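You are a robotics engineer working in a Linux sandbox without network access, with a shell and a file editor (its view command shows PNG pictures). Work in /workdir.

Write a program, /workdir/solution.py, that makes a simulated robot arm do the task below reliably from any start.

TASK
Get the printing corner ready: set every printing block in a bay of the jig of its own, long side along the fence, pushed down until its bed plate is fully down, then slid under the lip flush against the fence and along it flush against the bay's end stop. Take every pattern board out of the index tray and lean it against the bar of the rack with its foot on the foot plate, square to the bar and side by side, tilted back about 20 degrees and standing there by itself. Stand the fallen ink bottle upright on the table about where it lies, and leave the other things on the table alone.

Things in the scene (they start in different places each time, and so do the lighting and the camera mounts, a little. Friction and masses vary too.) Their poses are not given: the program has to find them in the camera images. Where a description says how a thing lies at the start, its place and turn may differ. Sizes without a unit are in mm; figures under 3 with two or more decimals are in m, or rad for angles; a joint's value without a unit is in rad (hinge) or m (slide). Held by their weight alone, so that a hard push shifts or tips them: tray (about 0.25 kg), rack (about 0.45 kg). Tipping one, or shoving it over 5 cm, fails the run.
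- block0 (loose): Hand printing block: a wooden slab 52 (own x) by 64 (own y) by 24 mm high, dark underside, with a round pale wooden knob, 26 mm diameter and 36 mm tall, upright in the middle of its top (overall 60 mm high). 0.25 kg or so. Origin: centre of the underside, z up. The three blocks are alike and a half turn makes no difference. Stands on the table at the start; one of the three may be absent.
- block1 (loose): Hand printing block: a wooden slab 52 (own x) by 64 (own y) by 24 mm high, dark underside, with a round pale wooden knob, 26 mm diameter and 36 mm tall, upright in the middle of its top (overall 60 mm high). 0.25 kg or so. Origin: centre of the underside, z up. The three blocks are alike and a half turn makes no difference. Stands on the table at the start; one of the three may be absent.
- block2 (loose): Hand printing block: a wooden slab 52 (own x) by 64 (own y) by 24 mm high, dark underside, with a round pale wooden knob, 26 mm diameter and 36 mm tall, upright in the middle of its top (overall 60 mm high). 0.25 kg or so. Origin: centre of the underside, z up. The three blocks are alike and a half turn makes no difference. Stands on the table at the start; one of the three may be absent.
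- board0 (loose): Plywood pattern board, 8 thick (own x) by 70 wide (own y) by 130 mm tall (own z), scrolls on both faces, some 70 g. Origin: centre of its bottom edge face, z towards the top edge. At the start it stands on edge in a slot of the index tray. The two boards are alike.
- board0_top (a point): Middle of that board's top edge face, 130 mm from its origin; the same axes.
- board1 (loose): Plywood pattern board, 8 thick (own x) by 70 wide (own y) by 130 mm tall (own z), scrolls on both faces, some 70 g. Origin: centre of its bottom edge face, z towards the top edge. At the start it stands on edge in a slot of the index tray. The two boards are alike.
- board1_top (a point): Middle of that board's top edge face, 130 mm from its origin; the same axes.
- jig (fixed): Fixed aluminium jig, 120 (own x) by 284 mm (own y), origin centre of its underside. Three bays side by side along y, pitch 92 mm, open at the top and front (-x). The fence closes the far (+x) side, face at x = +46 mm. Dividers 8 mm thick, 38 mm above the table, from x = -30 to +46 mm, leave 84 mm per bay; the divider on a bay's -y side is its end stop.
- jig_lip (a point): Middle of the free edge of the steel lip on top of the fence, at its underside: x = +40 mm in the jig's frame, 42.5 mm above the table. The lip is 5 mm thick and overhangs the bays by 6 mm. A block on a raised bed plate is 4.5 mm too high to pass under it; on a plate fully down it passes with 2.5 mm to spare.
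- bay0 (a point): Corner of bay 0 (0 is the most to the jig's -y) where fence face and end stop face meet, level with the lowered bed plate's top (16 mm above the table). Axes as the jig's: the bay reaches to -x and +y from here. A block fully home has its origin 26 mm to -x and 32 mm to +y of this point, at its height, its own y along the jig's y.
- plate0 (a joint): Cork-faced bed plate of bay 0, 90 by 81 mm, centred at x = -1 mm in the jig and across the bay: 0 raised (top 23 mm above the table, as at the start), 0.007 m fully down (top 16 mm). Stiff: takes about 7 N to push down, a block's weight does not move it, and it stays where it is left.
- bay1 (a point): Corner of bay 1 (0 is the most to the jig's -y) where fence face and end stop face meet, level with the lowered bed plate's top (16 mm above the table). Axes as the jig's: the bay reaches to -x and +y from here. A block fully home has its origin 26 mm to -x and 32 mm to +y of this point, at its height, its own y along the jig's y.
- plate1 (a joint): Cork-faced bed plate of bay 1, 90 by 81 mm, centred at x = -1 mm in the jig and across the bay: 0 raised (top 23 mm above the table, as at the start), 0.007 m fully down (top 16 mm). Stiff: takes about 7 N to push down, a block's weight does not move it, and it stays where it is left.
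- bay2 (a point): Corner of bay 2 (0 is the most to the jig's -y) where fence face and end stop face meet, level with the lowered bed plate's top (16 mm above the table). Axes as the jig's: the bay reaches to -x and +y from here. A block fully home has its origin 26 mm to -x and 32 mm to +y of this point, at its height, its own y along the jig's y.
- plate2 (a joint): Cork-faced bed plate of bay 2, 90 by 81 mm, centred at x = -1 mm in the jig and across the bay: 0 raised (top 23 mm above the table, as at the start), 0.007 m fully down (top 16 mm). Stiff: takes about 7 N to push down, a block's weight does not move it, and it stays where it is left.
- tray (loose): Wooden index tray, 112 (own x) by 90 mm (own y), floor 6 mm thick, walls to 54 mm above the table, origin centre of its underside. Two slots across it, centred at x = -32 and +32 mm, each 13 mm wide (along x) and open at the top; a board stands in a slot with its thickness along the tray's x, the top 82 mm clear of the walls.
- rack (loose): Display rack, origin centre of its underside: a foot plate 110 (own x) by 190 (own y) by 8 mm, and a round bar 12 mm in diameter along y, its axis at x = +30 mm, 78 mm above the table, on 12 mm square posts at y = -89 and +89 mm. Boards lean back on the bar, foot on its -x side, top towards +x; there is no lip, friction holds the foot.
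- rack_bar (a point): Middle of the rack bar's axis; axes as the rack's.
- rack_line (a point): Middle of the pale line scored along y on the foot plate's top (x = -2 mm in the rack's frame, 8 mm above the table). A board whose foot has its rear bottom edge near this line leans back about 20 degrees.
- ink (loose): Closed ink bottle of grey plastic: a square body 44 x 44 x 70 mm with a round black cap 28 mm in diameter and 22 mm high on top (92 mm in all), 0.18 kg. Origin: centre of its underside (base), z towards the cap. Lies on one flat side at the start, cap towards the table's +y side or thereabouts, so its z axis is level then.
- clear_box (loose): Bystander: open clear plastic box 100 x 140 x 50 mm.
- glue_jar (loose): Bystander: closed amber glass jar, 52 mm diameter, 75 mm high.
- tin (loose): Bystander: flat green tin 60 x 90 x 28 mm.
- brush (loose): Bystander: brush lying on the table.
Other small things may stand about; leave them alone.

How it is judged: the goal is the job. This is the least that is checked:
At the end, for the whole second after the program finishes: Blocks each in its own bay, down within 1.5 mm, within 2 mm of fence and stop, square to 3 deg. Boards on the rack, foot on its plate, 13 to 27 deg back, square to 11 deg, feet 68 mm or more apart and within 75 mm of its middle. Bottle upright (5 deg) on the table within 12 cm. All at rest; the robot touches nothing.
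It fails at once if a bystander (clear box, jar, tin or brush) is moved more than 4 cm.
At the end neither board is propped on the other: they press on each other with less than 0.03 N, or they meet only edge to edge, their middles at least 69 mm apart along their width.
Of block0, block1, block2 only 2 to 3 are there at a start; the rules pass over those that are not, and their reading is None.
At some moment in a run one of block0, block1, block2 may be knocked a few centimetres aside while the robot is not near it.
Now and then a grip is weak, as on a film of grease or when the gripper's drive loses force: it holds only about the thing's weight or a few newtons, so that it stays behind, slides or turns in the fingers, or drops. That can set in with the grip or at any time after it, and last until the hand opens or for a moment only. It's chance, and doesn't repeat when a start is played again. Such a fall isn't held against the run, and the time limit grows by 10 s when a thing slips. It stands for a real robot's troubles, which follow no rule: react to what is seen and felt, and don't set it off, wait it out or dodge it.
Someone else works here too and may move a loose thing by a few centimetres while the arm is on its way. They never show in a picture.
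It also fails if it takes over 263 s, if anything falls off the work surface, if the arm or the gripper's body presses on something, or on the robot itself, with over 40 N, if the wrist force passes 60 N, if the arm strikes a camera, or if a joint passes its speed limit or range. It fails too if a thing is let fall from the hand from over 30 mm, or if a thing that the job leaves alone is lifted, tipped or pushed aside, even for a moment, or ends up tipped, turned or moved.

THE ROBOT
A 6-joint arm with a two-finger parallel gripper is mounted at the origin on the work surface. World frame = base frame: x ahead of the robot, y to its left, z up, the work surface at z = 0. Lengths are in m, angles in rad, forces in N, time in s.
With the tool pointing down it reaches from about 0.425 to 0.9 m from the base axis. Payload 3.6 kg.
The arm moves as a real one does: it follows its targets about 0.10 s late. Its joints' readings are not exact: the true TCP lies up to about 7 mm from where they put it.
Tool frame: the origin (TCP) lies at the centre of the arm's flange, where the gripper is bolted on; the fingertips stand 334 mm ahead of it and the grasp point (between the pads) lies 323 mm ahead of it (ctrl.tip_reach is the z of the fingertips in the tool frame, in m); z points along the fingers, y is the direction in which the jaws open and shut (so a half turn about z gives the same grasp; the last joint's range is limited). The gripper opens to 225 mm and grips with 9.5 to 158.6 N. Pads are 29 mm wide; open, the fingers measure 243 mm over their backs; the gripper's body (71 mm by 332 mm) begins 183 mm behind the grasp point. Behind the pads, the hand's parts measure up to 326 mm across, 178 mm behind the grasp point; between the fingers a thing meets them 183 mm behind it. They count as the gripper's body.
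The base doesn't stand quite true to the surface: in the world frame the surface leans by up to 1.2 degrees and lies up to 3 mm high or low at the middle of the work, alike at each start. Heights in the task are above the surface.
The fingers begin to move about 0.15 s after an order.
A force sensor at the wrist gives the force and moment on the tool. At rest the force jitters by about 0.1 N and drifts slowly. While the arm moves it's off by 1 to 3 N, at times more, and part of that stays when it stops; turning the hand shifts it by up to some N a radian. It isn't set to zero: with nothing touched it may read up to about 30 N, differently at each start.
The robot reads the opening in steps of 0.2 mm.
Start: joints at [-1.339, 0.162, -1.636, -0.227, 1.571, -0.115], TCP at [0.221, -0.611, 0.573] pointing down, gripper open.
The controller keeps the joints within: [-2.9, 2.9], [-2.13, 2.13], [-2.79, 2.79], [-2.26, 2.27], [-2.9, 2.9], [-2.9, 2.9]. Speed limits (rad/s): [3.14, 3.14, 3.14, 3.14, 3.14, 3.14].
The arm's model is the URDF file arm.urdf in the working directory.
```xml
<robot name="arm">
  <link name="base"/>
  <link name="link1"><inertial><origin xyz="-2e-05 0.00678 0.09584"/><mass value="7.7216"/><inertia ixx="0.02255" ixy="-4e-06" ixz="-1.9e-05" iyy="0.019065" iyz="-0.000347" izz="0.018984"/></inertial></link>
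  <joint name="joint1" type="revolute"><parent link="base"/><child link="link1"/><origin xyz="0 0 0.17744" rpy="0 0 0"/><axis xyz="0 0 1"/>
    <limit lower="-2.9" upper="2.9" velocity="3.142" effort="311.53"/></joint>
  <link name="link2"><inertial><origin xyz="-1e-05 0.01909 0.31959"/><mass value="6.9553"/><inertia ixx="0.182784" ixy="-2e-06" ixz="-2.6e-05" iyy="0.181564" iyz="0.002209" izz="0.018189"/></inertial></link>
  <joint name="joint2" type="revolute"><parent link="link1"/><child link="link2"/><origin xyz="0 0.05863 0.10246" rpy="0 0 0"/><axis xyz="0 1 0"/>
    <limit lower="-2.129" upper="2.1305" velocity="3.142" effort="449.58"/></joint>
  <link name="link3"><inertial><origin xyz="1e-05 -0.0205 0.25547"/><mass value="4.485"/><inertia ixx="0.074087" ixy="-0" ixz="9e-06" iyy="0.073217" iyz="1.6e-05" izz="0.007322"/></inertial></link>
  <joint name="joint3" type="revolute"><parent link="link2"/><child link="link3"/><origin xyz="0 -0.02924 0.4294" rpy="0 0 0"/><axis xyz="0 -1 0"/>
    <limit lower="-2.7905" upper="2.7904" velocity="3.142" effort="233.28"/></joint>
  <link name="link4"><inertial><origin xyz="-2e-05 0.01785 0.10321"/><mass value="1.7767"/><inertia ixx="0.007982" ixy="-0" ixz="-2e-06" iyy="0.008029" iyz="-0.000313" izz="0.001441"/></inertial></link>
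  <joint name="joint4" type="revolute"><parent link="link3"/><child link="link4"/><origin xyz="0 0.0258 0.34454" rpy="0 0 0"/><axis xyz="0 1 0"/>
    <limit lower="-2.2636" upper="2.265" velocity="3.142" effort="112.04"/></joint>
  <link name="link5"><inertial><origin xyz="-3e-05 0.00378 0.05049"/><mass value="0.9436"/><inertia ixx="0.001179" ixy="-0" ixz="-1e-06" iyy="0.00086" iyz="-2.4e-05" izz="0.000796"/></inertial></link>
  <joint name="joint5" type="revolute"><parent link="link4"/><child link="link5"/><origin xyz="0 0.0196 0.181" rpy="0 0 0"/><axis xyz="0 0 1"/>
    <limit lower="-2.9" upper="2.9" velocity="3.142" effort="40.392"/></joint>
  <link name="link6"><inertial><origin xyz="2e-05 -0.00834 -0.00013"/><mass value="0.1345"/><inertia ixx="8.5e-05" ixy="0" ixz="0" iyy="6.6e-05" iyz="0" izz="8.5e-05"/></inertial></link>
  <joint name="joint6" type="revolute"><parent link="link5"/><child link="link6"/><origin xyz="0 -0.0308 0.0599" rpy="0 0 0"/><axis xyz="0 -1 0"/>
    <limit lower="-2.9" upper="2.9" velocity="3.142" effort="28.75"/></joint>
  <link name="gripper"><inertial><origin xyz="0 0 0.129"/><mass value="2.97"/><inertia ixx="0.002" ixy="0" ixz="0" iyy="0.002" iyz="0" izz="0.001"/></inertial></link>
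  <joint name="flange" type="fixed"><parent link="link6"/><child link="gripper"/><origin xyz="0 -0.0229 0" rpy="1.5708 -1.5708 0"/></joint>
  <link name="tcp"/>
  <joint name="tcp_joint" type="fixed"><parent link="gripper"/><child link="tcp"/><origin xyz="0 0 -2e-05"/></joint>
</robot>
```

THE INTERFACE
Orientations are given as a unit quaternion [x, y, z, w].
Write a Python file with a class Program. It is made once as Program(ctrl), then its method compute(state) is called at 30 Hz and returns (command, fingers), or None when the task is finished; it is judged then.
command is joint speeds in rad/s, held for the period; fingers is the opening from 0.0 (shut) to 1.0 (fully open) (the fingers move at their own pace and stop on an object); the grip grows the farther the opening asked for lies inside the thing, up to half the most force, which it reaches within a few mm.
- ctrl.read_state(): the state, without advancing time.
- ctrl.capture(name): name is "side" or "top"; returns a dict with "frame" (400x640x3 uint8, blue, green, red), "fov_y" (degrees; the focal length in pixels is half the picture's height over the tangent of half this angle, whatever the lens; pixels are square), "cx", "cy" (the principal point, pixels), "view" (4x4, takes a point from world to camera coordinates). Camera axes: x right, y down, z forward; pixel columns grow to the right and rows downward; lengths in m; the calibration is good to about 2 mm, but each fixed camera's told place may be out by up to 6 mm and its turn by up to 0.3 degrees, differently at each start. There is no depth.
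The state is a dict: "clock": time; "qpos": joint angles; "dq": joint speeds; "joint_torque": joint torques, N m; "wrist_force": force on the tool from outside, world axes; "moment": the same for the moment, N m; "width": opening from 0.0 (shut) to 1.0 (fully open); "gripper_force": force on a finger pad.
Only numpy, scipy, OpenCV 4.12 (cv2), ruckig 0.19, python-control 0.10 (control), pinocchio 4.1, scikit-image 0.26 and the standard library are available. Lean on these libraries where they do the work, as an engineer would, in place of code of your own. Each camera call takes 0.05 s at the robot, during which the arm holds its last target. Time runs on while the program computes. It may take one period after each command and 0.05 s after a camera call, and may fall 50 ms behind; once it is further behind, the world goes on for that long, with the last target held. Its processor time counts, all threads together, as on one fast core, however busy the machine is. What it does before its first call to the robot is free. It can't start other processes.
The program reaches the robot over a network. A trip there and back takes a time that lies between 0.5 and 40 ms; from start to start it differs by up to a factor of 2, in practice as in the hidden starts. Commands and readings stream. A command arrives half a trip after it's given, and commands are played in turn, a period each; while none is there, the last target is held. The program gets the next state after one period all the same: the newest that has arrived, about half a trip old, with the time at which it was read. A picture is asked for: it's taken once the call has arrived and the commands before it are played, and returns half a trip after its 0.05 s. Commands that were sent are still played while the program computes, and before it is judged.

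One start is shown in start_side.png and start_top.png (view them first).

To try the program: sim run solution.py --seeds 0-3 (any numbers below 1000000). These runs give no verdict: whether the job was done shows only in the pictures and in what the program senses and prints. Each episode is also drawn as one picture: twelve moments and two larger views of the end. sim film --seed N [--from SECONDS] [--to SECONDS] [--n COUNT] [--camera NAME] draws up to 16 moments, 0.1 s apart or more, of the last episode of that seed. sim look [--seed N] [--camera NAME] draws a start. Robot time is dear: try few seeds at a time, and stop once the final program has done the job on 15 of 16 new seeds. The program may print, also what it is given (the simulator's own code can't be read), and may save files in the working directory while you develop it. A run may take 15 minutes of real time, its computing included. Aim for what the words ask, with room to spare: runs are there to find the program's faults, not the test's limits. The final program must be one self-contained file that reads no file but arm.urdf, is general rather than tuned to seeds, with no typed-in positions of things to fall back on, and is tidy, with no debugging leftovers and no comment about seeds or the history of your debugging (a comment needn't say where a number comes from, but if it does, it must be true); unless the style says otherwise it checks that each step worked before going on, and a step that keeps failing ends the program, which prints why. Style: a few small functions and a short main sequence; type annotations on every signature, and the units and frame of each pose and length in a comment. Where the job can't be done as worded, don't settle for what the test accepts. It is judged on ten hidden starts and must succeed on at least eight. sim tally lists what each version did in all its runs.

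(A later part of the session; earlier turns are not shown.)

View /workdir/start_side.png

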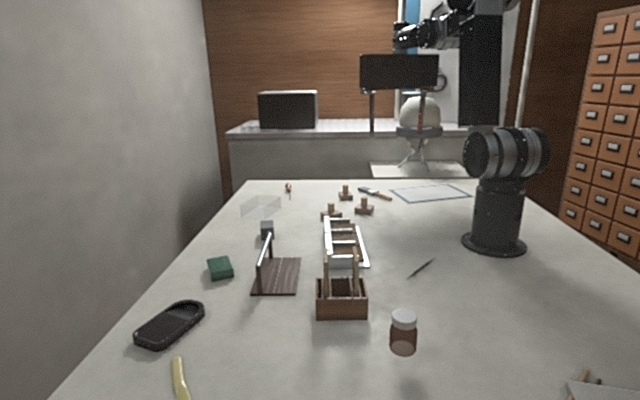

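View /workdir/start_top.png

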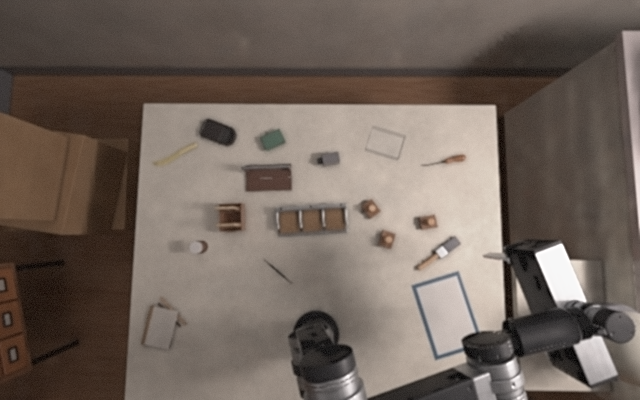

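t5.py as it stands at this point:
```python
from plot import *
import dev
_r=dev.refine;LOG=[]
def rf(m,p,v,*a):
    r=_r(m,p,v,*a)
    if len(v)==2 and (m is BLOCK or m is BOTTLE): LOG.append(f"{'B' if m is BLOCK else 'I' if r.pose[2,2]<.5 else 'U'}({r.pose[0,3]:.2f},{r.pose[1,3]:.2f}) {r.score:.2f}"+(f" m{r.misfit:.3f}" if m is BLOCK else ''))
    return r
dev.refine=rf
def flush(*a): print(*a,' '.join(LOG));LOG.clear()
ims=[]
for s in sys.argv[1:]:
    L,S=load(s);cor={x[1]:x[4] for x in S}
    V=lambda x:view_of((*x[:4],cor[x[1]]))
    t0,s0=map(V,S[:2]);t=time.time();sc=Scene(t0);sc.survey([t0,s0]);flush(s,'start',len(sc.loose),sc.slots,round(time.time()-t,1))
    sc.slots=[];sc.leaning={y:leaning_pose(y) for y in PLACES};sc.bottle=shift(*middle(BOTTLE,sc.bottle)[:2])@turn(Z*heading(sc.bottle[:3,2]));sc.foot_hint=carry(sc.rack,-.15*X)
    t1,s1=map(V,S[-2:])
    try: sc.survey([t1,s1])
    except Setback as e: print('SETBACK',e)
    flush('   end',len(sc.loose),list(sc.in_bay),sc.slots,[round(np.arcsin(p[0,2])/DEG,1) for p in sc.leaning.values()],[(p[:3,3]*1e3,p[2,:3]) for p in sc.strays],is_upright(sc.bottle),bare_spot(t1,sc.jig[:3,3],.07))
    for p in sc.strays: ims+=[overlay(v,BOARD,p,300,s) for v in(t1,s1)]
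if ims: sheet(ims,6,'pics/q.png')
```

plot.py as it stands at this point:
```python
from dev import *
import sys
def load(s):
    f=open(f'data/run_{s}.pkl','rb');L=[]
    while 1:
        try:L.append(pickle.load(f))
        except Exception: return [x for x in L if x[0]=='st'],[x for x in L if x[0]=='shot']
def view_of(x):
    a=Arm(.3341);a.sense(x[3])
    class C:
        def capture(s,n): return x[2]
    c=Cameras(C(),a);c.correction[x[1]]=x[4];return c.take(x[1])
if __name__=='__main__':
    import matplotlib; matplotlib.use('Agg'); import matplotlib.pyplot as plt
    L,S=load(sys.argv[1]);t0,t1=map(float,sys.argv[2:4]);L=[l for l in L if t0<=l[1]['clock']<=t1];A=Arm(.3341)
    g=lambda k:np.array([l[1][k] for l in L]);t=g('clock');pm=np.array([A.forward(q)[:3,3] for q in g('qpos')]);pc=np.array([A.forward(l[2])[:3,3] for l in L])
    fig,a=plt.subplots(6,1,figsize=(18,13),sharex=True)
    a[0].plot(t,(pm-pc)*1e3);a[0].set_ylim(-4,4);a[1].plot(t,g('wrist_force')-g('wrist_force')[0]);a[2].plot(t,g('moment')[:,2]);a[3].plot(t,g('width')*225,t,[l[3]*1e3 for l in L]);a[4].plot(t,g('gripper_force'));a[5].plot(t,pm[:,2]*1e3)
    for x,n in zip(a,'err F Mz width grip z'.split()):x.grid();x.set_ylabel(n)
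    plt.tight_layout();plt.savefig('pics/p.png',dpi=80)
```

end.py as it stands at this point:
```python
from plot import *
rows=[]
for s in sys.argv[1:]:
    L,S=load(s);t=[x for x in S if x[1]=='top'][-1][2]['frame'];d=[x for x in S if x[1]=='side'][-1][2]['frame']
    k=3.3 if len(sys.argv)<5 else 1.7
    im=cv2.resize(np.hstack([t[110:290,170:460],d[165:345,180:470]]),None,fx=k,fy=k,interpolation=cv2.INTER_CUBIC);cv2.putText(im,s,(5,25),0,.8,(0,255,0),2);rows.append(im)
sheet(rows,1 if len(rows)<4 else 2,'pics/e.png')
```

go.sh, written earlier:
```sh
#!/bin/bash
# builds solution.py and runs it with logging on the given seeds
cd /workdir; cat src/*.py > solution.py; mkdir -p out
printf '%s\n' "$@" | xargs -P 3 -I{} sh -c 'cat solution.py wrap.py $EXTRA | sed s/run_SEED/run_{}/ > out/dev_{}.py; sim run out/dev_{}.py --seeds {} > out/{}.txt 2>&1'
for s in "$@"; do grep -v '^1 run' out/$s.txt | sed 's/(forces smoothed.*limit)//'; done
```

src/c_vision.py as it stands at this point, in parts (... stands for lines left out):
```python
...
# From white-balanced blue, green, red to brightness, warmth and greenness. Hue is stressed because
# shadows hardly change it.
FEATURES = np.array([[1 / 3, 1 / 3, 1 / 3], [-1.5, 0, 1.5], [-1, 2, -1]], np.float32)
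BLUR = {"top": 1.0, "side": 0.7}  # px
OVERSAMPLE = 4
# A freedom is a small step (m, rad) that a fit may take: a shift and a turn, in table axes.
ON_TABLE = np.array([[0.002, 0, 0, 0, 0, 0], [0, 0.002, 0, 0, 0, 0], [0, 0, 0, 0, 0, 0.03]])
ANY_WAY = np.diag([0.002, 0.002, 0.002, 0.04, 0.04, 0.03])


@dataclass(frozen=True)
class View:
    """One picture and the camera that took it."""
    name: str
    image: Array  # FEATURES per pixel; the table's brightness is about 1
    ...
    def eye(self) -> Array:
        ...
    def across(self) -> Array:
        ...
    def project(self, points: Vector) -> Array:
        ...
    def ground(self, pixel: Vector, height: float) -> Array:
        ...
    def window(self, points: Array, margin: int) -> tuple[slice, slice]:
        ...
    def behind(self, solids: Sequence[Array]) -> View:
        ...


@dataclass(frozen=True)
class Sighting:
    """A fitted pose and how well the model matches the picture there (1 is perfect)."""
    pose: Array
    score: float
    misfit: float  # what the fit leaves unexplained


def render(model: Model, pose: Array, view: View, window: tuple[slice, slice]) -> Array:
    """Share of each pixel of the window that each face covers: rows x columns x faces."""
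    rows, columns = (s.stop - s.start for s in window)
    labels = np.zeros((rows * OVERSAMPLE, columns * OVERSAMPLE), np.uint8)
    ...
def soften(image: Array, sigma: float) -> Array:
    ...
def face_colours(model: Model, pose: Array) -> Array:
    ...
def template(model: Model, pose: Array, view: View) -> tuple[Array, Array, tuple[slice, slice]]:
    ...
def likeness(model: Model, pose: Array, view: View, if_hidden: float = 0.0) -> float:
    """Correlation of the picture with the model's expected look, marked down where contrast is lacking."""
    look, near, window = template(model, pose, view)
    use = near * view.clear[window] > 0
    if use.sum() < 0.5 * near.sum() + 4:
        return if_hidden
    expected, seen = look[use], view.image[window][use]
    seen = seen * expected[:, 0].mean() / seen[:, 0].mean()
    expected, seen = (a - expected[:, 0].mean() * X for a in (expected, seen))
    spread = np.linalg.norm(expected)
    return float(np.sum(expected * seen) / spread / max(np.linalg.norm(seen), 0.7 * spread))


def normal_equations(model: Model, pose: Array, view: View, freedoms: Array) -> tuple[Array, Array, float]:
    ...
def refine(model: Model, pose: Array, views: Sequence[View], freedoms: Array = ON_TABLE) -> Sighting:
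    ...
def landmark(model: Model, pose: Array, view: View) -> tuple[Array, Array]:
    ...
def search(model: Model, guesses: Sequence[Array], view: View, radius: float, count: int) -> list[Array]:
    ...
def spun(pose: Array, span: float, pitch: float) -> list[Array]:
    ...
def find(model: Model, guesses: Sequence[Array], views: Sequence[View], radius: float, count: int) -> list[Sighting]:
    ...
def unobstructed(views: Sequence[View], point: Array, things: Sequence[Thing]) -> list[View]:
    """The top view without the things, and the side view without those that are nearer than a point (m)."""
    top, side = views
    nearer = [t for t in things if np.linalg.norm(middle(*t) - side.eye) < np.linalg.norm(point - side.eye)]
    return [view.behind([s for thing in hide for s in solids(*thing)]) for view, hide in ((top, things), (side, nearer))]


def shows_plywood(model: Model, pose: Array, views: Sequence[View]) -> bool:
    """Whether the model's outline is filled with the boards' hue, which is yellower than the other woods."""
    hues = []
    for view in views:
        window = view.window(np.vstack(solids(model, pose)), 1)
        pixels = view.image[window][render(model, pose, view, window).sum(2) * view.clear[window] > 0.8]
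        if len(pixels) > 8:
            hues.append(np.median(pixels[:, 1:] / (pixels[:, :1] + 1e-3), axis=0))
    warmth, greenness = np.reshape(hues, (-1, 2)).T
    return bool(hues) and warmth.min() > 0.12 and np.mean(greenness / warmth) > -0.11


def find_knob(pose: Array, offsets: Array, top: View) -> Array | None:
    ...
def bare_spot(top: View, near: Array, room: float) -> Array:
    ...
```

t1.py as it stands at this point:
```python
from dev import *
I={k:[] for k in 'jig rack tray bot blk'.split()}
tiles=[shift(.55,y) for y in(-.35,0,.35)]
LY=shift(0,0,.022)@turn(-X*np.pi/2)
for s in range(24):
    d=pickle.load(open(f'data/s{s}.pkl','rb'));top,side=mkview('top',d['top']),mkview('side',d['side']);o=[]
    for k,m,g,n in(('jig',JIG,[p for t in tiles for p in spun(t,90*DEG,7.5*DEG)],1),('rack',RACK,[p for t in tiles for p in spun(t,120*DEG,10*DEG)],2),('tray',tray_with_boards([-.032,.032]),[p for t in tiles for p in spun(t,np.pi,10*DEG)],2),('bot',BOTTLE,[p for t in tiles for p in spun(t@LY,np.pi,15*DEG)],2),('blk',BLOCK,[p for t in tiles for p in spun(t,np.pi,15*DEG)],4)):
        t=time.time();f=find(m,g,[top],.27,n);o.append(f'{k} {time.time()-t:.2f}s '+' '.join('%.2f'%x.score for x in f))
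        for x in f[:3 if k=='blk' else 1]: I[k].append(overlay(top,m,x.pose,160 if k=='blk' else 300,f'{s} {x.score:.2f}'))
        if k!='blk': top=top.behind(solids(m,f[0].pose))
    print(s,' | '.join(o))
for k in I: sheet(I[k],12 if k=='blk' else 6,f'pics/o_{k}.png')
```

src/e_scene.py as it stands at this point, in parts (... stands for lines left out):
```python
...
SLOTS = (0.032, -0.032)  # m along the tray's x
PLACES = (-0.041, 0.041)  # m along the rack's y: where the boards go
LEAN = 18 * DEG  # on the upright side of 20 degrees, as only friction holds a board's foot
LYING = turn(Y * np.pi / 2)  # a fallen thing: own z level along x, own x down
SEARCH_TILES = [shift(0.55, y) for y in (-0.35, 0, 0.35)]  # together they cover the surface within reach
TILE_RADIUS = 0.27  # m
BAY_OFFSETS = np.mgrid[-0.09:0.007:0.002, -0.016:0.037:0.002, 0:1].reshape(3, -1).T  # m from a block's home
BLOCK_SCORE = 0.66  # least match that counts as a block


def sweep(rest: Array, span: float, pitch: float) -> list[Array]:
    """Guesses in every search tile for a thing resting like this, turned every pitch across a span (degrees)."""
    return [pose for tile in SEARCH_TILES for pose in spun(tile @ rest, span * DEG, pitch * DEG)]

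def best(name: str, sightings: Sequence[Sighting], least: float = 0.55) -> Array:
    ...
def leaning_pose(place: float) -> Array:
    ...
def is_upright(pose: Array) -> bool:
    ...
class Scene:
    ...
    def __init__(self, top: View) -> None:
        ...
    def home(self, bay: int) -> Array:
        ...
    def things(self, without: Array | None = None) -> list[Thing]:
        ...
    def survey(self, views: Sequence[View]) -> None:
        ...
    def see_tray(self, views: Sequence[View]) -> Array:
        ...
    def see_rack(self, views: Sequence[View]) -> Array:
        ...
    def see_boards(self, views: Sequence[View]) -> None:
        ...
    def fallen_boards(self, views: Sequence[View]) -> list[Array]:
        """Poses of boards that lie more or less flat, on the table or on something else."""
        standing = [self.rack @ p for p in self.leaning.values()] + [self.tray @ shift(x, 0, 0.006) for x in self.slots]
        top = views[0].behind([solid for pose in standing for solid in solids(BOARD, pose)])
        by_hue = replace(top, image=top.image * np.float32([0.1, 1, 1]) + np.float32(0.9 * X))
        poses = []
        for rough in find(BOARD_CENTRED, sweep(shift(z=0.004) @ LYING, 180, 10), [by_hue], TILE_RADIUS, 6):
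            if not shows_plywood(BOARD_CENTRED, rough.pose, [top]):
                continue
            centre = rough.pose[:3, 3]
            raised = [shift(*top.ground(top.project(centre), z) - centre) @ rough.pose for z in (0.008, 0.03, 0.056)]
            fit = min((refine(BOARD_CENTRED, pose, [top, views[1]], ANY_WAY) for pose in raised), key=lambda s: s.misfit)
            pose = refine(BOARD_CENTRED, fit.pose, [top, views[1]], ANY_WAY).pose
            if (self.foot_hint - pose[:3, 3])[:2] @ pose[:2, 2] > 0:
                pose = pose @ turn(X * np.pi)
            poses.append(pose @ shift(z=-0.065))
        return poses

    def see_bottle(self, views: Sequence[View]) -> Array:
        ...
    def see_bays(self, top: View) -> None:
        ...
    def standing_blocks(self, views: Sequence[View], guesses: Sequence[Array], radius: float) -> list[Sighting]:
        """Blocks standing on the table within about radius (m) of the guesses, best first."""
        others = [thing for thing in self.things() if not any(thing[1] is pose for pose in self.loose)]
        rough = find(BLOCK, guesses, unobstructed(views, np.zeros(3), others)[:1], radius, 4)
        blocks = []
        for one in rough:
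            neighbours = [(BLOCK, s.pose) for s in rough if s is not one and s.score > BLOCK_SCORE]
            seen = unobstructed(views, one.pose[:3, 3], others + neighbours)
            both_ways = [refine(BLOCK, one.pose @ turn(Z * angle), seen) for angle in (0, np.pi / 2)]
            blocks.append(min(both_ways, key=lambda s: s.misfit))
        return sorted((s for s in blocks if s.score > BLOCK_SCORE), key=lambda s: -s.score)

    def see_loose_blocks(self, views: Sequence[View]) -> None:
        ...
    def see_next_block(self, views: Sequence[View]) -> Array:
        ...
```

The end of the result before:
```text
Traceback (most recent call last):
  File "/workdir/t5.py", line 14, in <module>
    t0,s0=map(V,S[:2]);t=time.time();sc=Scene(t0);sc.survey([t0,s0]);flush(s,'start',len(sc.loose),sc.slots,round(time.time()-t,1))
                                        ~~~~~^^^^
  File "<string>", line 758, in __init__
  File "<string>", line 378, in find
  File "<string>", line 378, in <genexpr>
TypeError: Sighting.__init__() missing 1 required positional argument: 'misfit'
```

```bash
cd /workdir; sed -i 's/    misfit: float  #/    misfit: float = 0.0  #/' src/c_vision.py; python t5.py 1a 3a 6a 7a 12a 13a 14a 20a 22a
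```

View /workdir/pics/q.png

```text
1a start 2 [0.032, -0.032] 1.5 I(0.42,-0.55) 0.58 I(0.72,-0.00) 0.75 I(0.73,0.15) 0.43 I(0.78,0.46) 0.42 B(0.61,-0.32) 0.92 m0.214 B(0.61,-0.31) 0.87 m0.428 B(0.43,-0.23) 0.90 m0.267 B(0.43,-0.23) 0.84 m0.444 B(0.71,-0.57) 0.55 m0.565 B(0.71,-0.58) 0.43 m0.527
   end 0 [0, 1] [] [np.float64(22.1), np.float64(22.4)] [] True [ 0.46 -0.13  0.  ] I(0.79,0.06) 0.47 I(0.65,0.03) 0.49 U(0.70,0.04) 0.84 U(0.70,0.04) 0.85 B(0.71,-0.57) 0.57 m0.543 B(0.71,-0.58) 0.46 m0.508 B(0.28,-0.44) 0.35 m0.587 B(0.28,-0.43) 0.27 m0.608
3a start 3 [0.032, -0.032] 1.5 I(0.67,-0.03) 0.80 I(0.34,-0.51) 0.44 I(0.29,-0.05) 0.31 I(0.77,0.18) 0.45 B(0.49,-0.41) 0.81 m0.260 B(0.49,-0.41) 0.82 m0.474 B(0.56,-0.34) 0.79 m0.381 B(0.56,-0.33) 0.77 m0.542 B(0.46,-0.21) 0.76 m0.485 B(0.46,-0.21) 0.74 m0.615
   end 0 [0, 1, 2] [] [np.float64(20.8), np.float64(21.8)] [] True [ 0.69 -0.1   0.  ] I(0.66,0.08) 0.62 I(0.71,-0.00) 0.34 U(0.68,0.01) 0.88 U(0.68,0.01) 0.88 B(0.70,-0.57) 0.37 m0.784 B(0.70,-0.57) 0.31 m0.755
6a start 3 [0.032, -0.032] 1.6 I(0.71,-0.04) 0.67 I(0.70,-0.59) 0.33 I(0.36,-0.55) 0.29 I(0.78,0.20) 0.38 B(0.33,-0.28) 0.85 m0.269 B(0.33,-0.28) 0.78 m0.356 B(0.53,-0.21) 0.86 m0.226 B(0.53,-0.21) 0.82 m0.379 B(0.47,-0.38) 0.86 m0.219 B(0.47,-0.38) 0.80 m0.467
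   end 0 [0, 1, 2] [] [np.float64(22.5), np.float64(20.9)] [] True [ 0.59 -0.06  0.  ] I(0.66,0.03) 0.48 I(0.80,-0.01) 0.24 U(0.71,0.00) 0.81 U(0.71,0.00) 0.80 B(0.70,-0.57) 0.38 m0.803 B(0.70,-0.57) 0.30 m0.796
7a start 3 [0.032, -0.032] 1.6 I(0.70,-0.06) 0.83 I(0.77,0.21) 0.54 I(0.56,0.08) 0.42 I(0.40,-0.58) 0.28 B(0.59,-0.40) 0.85 m0.363 B(0.59,-0.40) 0.80 m0.498 B(0.47,-0.27) 0.80 m0.260 B(0.47,-0.26) 0.78 m0.378 B(0.43,-0.42) 0.82 m0.277 B(0.43,-0.42) 0.79 m0.473
   end 0 [0, 1, 2] [] [np.float64(21.0), np.float64(22.3)] [] True [ 0.47 -0.28  0.  ] I(0.65,0.03) 0.45 I(0.79,-0.03) 0.33 U(0.70,-0.01) 0.86 U(0.70,-0.01) 0.86
12a start 3 [0.032, -0.032] 1.5 I(0.68,0.01) 0.76 I(0.35,-0.50) 0.52 I(0.56,-0.22) 0.32 I(0.82,0.33) 0.46 B(0.47,-0.46) 0.92 m0.265 B(0.47,-0.46) 0.84 m0.437 B(0.52,-0.35) 0.84 m0.185 B(0.52,-0.35) 0.73 m0.384 B(0.36,-0.27) 0.84 m0.425 B(0.36,-0.27) 0.81 m0.455
SETBACK cannot see the rack
   end 0 [] [] [np.float64(18.0), np.float64(18.0)] [] True [ 0.69 -0.14  0.  ] 
13a start 3 [0.032, -0.032] 1.5 I(0.66,-0.02) 0.81 I(0.38,-0.59) 0.27 I(0.82,0.33) 0.43 I(0.29,-0.05) 0.37 B(0.34,-0.31) 0.88 m0.128 B(0.34,-0.30) 0.78 m0.289 B(0.60,-0.32) 0.88 m0.162 B(0.60,-0.32) 0.84 m0.296 B(0.47,-0.41) 0.87 m0.165 B(0.47,-0.41) 0.85 m0.272
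   end 0 [0, 1, 2] [] [np.float64(22.3), np.float64(20.5)] [] True [ 0.64 -0.14  0.  ] I(0.71,0.10) 0.50 I(0.61,0.01) 0.36 U(0.68,0.03) 0.82 U(0.68,0.03) 0.82 B(0.71,-0.57) 0.42 m0.809 B(0.70,-0.57) 0.34 m0.769
14a start 3 [0.032, -0.032] 1.7 I(0.67,0.01) 0.82 I(0.73,0.17) 0.51 I(0.32,-0.54) 0.27 I(0.81,0.34) 0.48 B(0.47,-0.29) 0.83 m0.198 B(0.47,-0.29) 0.78 m0.252 B(0.36,-0.41) 0.84 m0.288 B(0.36,-0.41) 0.78 m0.402 B(0.51,-0.38) 0.84 m0.242 B(0.51,-0.38) 0.80 m0.406 B(0.83,0.47) 0.46 m0.250 B(0.83,0.46) 0.38 m0.265
   end 0 [0, 1, 2] [] [] [(array([495.87, 145.26,  12.69]), array([-0.93,  0.34,  0.11])), (array([488.75, 218.47,   6.14]), array([-1.  , -0.  ,  0.02]))] True [ 0.42 -0.24  0.  ] I(0.71,0.14) 0.39 I(0.61,0.05) 0.40 U(0.68,0.05) 0.90 U(0.68,0.05) 0.90 B(0.71,-0.57) 0.43 m0.849 B(0.70,-0.57) 0.37 m0.810 B(0.83,0.47) 0.46 m0.259 B(0.83,0.46) 0.39 m0.254
20a start 2 [0.032, -0.032] 1.6 I(0.68,-0.07) 0.84 I(0.79,0.15) 0.51 I(0.81,0.33) 0.48 I(0.77,0.45) 0.42 B(0.45,-0.28) 0.79 m0.304 B(0.45,-0.28) 0.78 m0.402 B(0.35,-0.38) 0.70 m0.353 B(0.35,-0.38) 0.69 m0.338
   end 0 [0, 1] [] [] [(array([417.05, 463.05,  -2.21]), array([-0.99, -0.01,  0.12])), (array([460.39, 474.02,  45.5 ]), array([-0.96,  0.02, -0.29]))] True [ 0.42 -0.29  0.  ] I(0.66,0.04) 0.66 I(0.68,-0.05) 0.71 U(0.67,-0.02) 0.83 U(0.67,-0.02) 0.83
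22a start 2 [0.032, -0.032] 1.6 I(0.69,-0.05) 0.76 I(0.33,-0.51) 0.49 I(0.70,-0.60) 0.34 I(0.80,0.33) 0.32 B(0.49,-0.32) 0.84 m0.243 B(0.49,-0.32) 0.81 m0.271 B(0.46,-0.45) 0.86 m0.268 B(0.46,-0.46) 0.78 m0.409 B(0.70,-0.57) 0.40 m0.797 B(0.70,-0.57) 0.31 m0.749
   end 1 [0] [] [np.float64(22.0), np.float64(22.6)] [] True [ 0.62 -0.21  0.  ] I(0.64,0.03) 0.49 I(0.75,-0.04) 0.38 U(0.69,-0.01) 0.83 U(0.69,-0.01) 0.83 B(0.49,-0.32) 0.88 m0.233 B(0.49,-0.31) 0.85 m0.260 B(0.70,-0.57) 0.39 m0.791 B(0.70,-0.57) 0.32 m0.799
```

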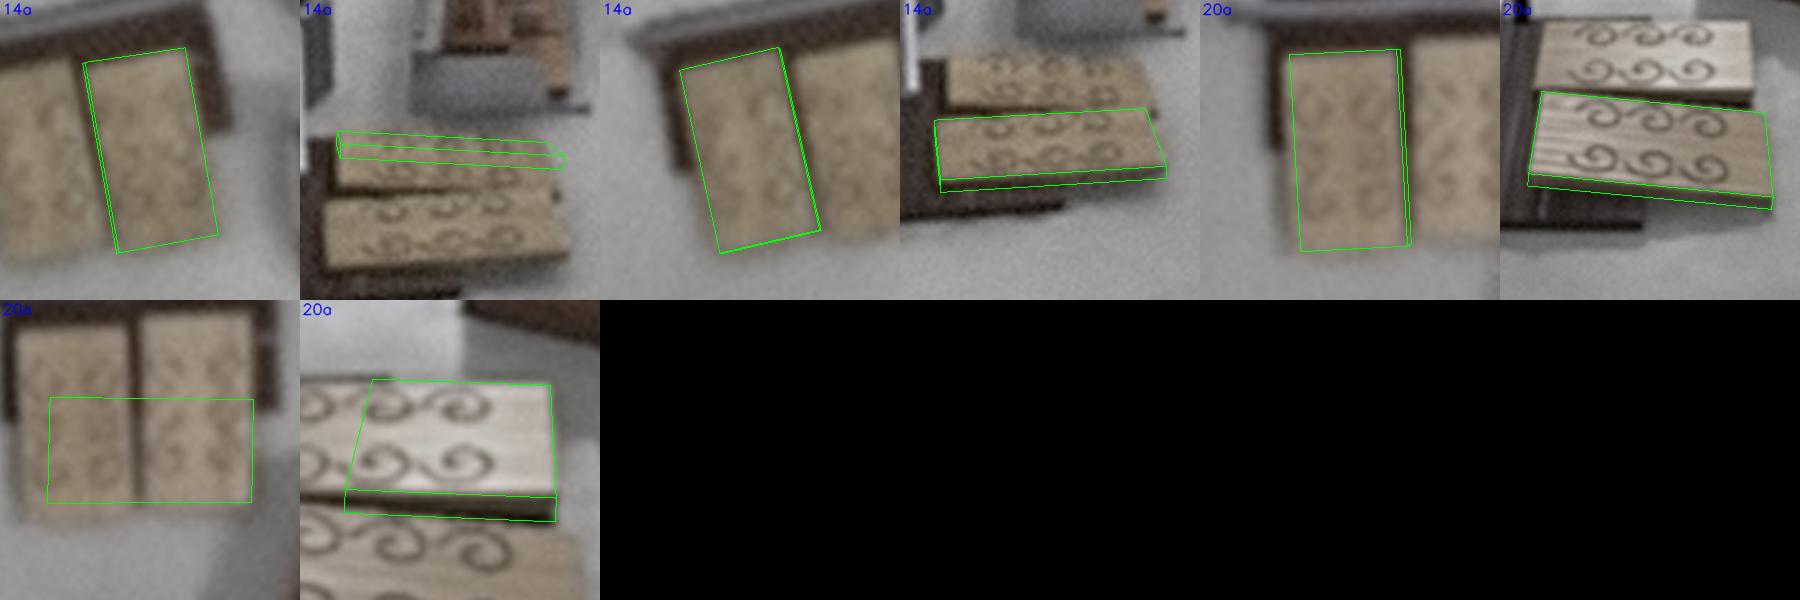

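```bash
cd /workdir; sed -i 's/0.5 \* near.sum() + 4/0.3 * near.sum() + 4/' src/c_vision.py; cat > t6.py <<'E'
from plot import *
R=[]
def edge(P,v,w):
    hull=cv2.convexHull(np.float32(v.project(solids(BLOCK,P)[0])))[:,0];tot=[];im=v.image*np.float32(w)
    for a,b in zip(hull,np.roll(hull,1,0)):
        l=np.linalg.norm(b-a)
        if l<6: continue
        n=(b-a)[::-1]*[1,-1]/l;p=a+np.linspace(.2,.8,8)[:,None]*(b-a)
        f=cv2.remap(im,np.float32([p+k*n for k in(-2,-1,1,2)]),None,cv2.INTER_CUBIC).mean(1);tot.append(np.linalg.norm(f[1]-f[2]))
    return np.mean(tot)
for s in range(24):
    d=pickle.load(open(f'data/s{s}.pkl','rb'));top,side=(view_of((0,k,d[k][0],d['state'],np.eye(4))) for k in('top','side'))
    sc=Scene(top);sc.slots=list(SLOTS);C=Cameras(None,None)
    sc.loose=[x.pose for x in find(BLOCK,sweep(np.eye(4),180,15),unobstructed([top,side],Z,sc.things())[:1],.27,3) if x.score>.69];sc.see_bottle([top,side]);s2=side
    for it in range(2): s2=C.correct(side,[landmark(m,p,unobstructed([top,s2],p[:3,3],sc.things(p))[1]) for m,p in sc.things(sc.jig)])
    for p in sc.loose:
        V=unobstructed([top,s2],p[:3,3],sc.things(p));o=[]
        for a in(0,np.pi/2):
            f=refine(BLOCK,p@turn(Z*a),V);T=[normal_equations(BLOCK,f.pose,v,ON_TABLE) for v in V]
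            hue=[replace(v,image=np.dstack([v.clear*0+1,v.image[...,1:]/(v.image[...,:1]+.1)])) for v in V]
            o.append([1/T[0][2],1/T[1][2],np.trace(T[0][0][:2,:2]),T[0][0][2,2],T[1][0][0,0],f.score,edge(f.pose,V[0],[1,1,1]),edge(f.pose,V[0],[.3,1,1]),edge(f.pose,hue[0],[0,1,1])])
        r=np.log(np.divide(*o));R.append(r);print(s,p[:2,3],r)
R=np.array(R);print(R.mean(0)/R.std(0))
E
python t6.py
```

```text
0 [ 0.52 -0.43] [1.2  0.37 0.08 0.21 0.18 0.02 0.38 0.39 0.45]
0 [ 0.42 -0.37] [ 0.88 -0.    0.09  0.17 -0.26  0.02  0.25  0.33  0.52]
1 [ 0.6  -0.31] [1.07 0.49 0.22 0.02 0.3  0.04 0.62 0.37 0.42]
1 [ 0.42 -0.22] [0.6  0.51 0.28 0.24 0.01 0.07 0.31 0.29 0.35]
2 [ 0.38 -0.29] [ 0.82  0.31 -0.01  0.1   0.09 -0.    0.29  0.3   0.26]
2 [ 0.49 -0.35] [ 1.19  0.42  0.07  0.12 -0.47 -0.01  0.46  0.35  0.43]
3 [ 0.49 -0.42] [1.09 0.88 0.   0.09 0.06 0.01 0.39 0.31 0.33]
3 [ 0.46 -0.22] [0.71 0.32 0.23 0.36 0.02 0.03 0.09 0.17 0.13]
3 [ 0.57 -0.34] [ 0.67  0.44  0.2   0.43 -0.05  0.02  0.44  0.35  0.54]
4 [ 0.49 -0.33] [ 1.24 -0.07  0.16  0.33 -0.27  0.01  0.32  0.3   0.35]
4 [ 0.57 -0.38] [1.11 0.95 0.45 0.51 0.14 0.14 0.49 0.39 0.57]
5 [ 0.53 -0.28] [0.56 0.14 0.14 0.38 0.   0.1  0.33 0.29 0.22]
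5 [ 0.39 -0.4 ] [1.62 0.45 0.52 0.69 0.11 0.1  0.71 0.58 0.68]
5 [ 0.48 -0.51] [0.21 0.55 0.29 0.31 0.34 0.08 0.13 0.14 0.33]
6 [ 0.33 -0.28] [0.45 0.64 0.13 0.3  0.18 0.09 0.35 0.31 0.41]
6 [ 0.53 -0.21] [0.72 0.4  0.14 0.09 0.16 0.04 0.12 0.21 0.3 ]
6 [ 0.47 -0.39] [0.95 0.93 0.26 0.06 0.63 0.05 0.27 0.28 0.41]
7 [ 0.59 -0.4 ] [ 0.59  0.31  0.15  0.61 -0.2   0.06  0.37  0.28  0.46]
7 [ 0.47 -0.27] [ 0.97  0.19  0.2   0.18 -0.2   0.05  0.47  0.37  0.51]
7 [ 0.43 -0.43] [ 0.45  0.58  0.15  0.26 -0.11  0.03  0.31  0.27  0.55]
8 [ 0.31 -0.37] [ 0.4   0.65  0.37  0.49 -0.04  0.05  0.19  0.26  0.57]
8 [ 0.47 -0.32] [ 0.41  0.59  0.35  0.1  -0.17  0.09  0.15  0.16  0.38]
9 [ 0.52 -0.25] [ 1.1   0.6   0.41  0.37 -0.32  0.08  0.33  0.31  0.37]
9 [ 0.49 -0.38] [0.67 0.26 0.35 0.41 0.28 0.06 0.41 0.33 0.41]
10 [ 0.5  -0.48] [ 0.36  0.21  0.31  0.02 -0.04  0.04  0.17  0.19  0.39]
10 [ 0.34 -0.32] [0.69 0.47 0.34 0.36 0.08 0.08 0.31 0.26 0.43]
10 [ 0.53 -0.29] [0.3  0.35 0.12 0.44 0.1  0.06 0.12 0.15 0.28]
11 [ 0.46 -0.39] [0.45 0.23 0.17 0.12 0.11 0.04 0.06 0.16 0.36]
11 [ 0.43 -0.52] [ 0.82  0.28  0.49  0.46 -0.04  0.14  0.44  0.38  0.76]
12 [ 0.47 -0.45] [0.54 0.26 0.34 0.3  0.42 0.09 0.31 0.26 0.47]
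12 [ 0.52 -0.35] [ 0.77  0.48  0.19  0.39 -0.44  0.13  0.52  0.39  0.43]
12 [ 0.36 -0.27] [ 0.48  0.06  0.26  0.36 -0.06  0.04  0.17  0.26  0.41]
13 [ 0.35 -0.3 ] [1.92 0.56 0.41 0.51 0.07 0.11 0.72 0.49 0.51]
13 [ 0.6  -0.32] [ 1.91  0.59  0.38  0.44 -0.07  0.05  0.73  0.38  0.41]
13 [ 0.47 -0.41] [ 1.38  0.32  0.23  0.08 -0.09  0.03  0.29  0.25  0.22]
14 [ 0.47 -0.29] [ 1.08  0.5   0.48 -0.    0.03  0.07  0.49  0.34  0.26]
14 [ 0.36 -0.41] [ 1.    0.23  0.32  0.44 -0.02  0.07  0.52  0.41  0.54]
14 [ 0.51 -0.37] [ 0.71  0.48  0.07  0.31 -0.32  0.08  0.25  0.2   0.28]
15 [ 0.59 -0.15] [ 1.38  0.44  0.21  0.26 -0.04  0.08  0.5   0.41  0.38]
15 [ 0.41 -0.32] [0.69 0.53 0.53 0.63 0.61 0.11 0.74 0.52 0.69]
16 [ 0.52 -0.39] [0.89 0.23 0.09 0.32 0.1  0.04 0.63 0.35 0.44]
16 [ 0.37 -0.31] [ 0.98  0.29  0.37  0.27 -0.19  0.08  0.4   0.32  0.48]
16 [ 0.71 -0.58] [ 0.12 -0.01  0.    0.57  0.3   0.17  0.61  0.61  0.48]
17 [ 0.35 -0.3 ] [1.18 0.48 0.36 0.35 0.14 0.09 0.64 0.43 0.43]
17 [ 0.5  -0.26] [1.31 0.6  0.61 0.73 0.31 0.09 0.51 0.36 0.4 ]
17 [ 0.42 -0.5 ] [-1.55 -0.43 -0.12  0.03  0.01 -0.01 -0.44 -0.35 -0.36]
18 [ 0.43 -0.3 ] [0.87 0.84 0.4  0.56 0.08 0.12 0.35 0.32 0.53]
18 [ 0.56 -0.41] [0.43 0.53 0.18 0.46 0.09 0.06 0.4  0.39 0.54]
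19 [ 0.49 -0.28] [0.04 0.21 0.29 0.22 0.26 0.06 0.11 0.14 0.25]
19 [ 0.51 -0.38] [0.63 0.02 0.38 0.69 0.58 0.08 0.32 0.25 0.48]
20 [ 0.45 -0.29] [0.83 0.32 0.14 0.33 0.16 0.02 0.43 0.37 0.43]
20 [ 0.35 -0.39] [-0.6   0.06 -0.03 -0.31  0.23 -0.   -0.17 -0.24 -0.27]
21 [ 0.44 -0.39] [0.6  0.57 0.36 0.4  0.13 0.1  0.53 0.39 0.6 ]
21 [ 0.64 -0.2 ] [0.99 0.61 0.12 0.02 0.05 0.02 0.19 0.24 0.31]
21 [ 0.51 -0.31] [0.82 0.53 0.31 0.39 0.15 0.03 0.43 0.4  0.61]
22 [ 0.49 -0.32] [ 0.45  0.13  0.17  0.32  0.21  0.05 -0.03  0.13  0.29]
22 [ 0.46 -0.46] [0.53 0.75 0.18 0.15 0.54 0.08 0.31 0.27 0.5 ]
23 [ 0.45 -0.33] [0.68 0.32 0.29 0.43 0.04 0.09 0.55 0.37 0.43]
23 [ 0.52 -0.25] [ 1.05  0.52  0.59  0.57 -0.14  0.12  0.46  0.34  0.42]
23 [ 0.59 -0.39] [ 0.69  0.58 -0.02  0.28 -0.01 -0.    0.22  0.22  0.35]
[1.45 1.6  1.54 1.55 0.27 1.59 1.62 1.98 2.24]
```

```bash
cd /workdir; python - <<'E'
p='src/c_vision.py';s=open(p).read()
s=s.replace('''def shows_plywood(''','''def edge_contrast(solid: Array, view: View) -> float:
    """Mean change of colour, mostly of hue, across the long sides of a convex solid's outline (corners, m)."""
    outline = cv2.convexHull(np.float32(view.project(solid)))[:, 0]
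    steps = []
    for a, b in zip(outline, np.roll(outline, 1, axis=0)):
        length = np.linalg.norm(b - a)
        if length > 6:
            along, normal = a + np.linspace(0.2, 0.8, 8)[:, None] * (b - a), (b - a)[::-1] * (1, -1) / length
            sides = cv2.remap(view.image, np.float32([along - normal, along + normal]), None, cv2.INTER_CUBIC).mean(1)
            steps.append(np.linalg.norm(np.diff(np.c_[sides * (0.3, 1, 1), sides / sides[:, :1]], axis=0)))
    return float(np.mean(steps))


def shows_plywood(''').replace("ANY_WAY = np.diag([0.002, 0.002, 0.002, 0.04, 0.04, 0.03])\n","")
open(p,'w').write(s)
p='src/e_scene.py';s=open(p).read()
s=s.replace("blocks.append(min(both_ways, key=lambda s: s.misfit))","blocks.append(max(both_ways, key=lambda s: edge_contrast(solids(BLOCK, s.pose)[0], views[0])))")
s=s.replace("ANY_WAY","freedoms").replace('''            centre = rough.pose[:3, 3]
''','''            centre = rough.pose[:3, 3]
            freedoms = np.vstack([ON_TABLE, np.r_[0.002 * Z, 0, 0, 0], np.r_[0, 0, 0, 0.04 * rough.pose[:3, 1]]])
''').replace("BLOCK_SCORE = 0.66","BLOCK_SCORE = 0.64")
open(p,'w').write(s)
E
cat >> wrap.py <<'E'
def _trace(cls, name, after):
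    f = getattr(cls, name)
    def g(self, *a, **k):
        r = yield from f(self, *a, **k); after(self, r, *a); return r
    setattr(cls, name, g)
_trace(Arm, 'slide', lambda s, r, fr, ax, *a: ax and print('corner', (relative(fr, s.hand)[:3, 3] * 1e3).round(1), 'yaw', round(wrap(heading(relative(fr, s.hand)[:3, 0]), np.pi) / DEG, 1)))
_pd = _P.put_down
def _put(self, hand, *a):
    yield from _pd(self, hand, *a); print('landed', ((self.arm.hand - hand)[:3, 3] * 1e3).round(1))
_P.put_down = _put
_sv = Scene.survey
def _survey(s, v):
    first = s.bottle is None
    try: _sv(s, v)
    finally:
        if not first: print('survey: bottle up', is_upright(s.bottle), '| slots', s.slots, 'strays', len(s.strays), 'lean', [((p[:2, 3] * 1e3).round(0).tolist(), Rotation.from_matrix(p[:3, :3]).as_euler('ZYX', True)[:2].round(1).tolist()) for p in s.leaning.values()], '| loose', len(s.loose), 'bays', {b: (relative(s.home(b), p)[:2, 3] * 1e3).round(1).tolist() for b, p in s.in_bay.items()})
Scene.survey = _survey
E
./go.sh 14 20 22; python end.py 14 20 22
```

View /workdir/pics/e.png

```text
seed 14: ran (47.44 s, 5.7 s of it while the program computed)
  peaks : {'wrist_N': 6.18, 'joint_speed': 0.69}; upsets: ['block2 knocked at 46.0 s']
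  printed:
    [16.8] Setback with the bottle: the bottle slipped out of the hand.
    [20.9] survey: bottle up False | slots [0.032, -0.032] strays 0 lean [] | loose 3 bays {}
    [24.3] Setback with the bottle: no way to get at the bottle.
    [27.9] survey: bottle up False | slots [0.032, -0.032] strays 0 lean [] | loose 3 bays {}
    [31.2] Setback with the bottle: no way to get at the bottle.
    [34.7] survey: bottle up False | slots [0.032, -0.032] strays 0 lean [] | loose 3 bays {}
    [38.2] Setback with the bottle: no way to get at the bottle.
    [41.7] survey: bottle up False | slots [0.032, -0.032] strays 0 lean [] | loose 3 bays {}
    [45.2] Setback with the bottle: no way to get at the bottle.
    [46.1] Giving up: the bottle keeps failing: no way to get at the bottle.
seed 14 drawn, picture: /workdir/pics/film_44_14.png
seed 20: ran (109.14 s, 3.04 s of it while the program computed)
  peaks : {'wrist_N': 32.57, 'joint_speed': 0.67}; upsets: ['block0 was moved 26 mm at 1.3 s']
  printed:
    [25.2] landed [ 0.2 -0.1 -0.6]
    [43.8] landed [-0.2  0.2 -0.9]
    [61.3] landed [1.  0.3 2.4]
    [83.8] corner [1.8 0.2 0.6] yaw -4.9
    [103.8] corner [ 2.1 -0.1  0.6] yaw -0.5
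    [107.2] survey: bottle up True | slots [] strays 0 lean [([-4.0, 42.0], [1.4, 18.7]), ([-5.0, -44.0], [2.4, 19.9])] | loose 0 bays {0: [1.7, -0.4], 1: [0.3, -1.3]}
    [107.2] Done: 2 blocks home, both boards on the rack, bottle upright.
seed 20 drawn, picture: /workdir/pics/film_46_20.png
seed 22: ran (110.24 s, 2.85 s of it while the program computed)
  peaks : {'wrist_N': 33.88, 'joint_speed': 0.67}
  printed:
    [24.1] landed [ 0.  -0.   1.4]
    [42.8] landed [-0.3  0.3 -1. ]
    [60.9] landed [-0.2  0.3 -0.9]
    [83.1] corner [ 5.5 -1.   1.4] yaw 0.2
    [104.8] corner [ 4.9 -1.   0.6] yaw -3.2
    [108.3] survey: bottle up True | slots [] strays 0 lean [([-3.0, 45.0], [1.1, 18.3]), ([-5.0, -40.0], [1.6, 19.1])] | loose 0 bays {0: [4.0, -1.6], 1: [3.5, -2.1]}
    [108.3] Done: 2 blocks home, both boards on the rack, bottle upright.
seed 22 drawn, picture: /workdir/pics/film_45_22.png
```

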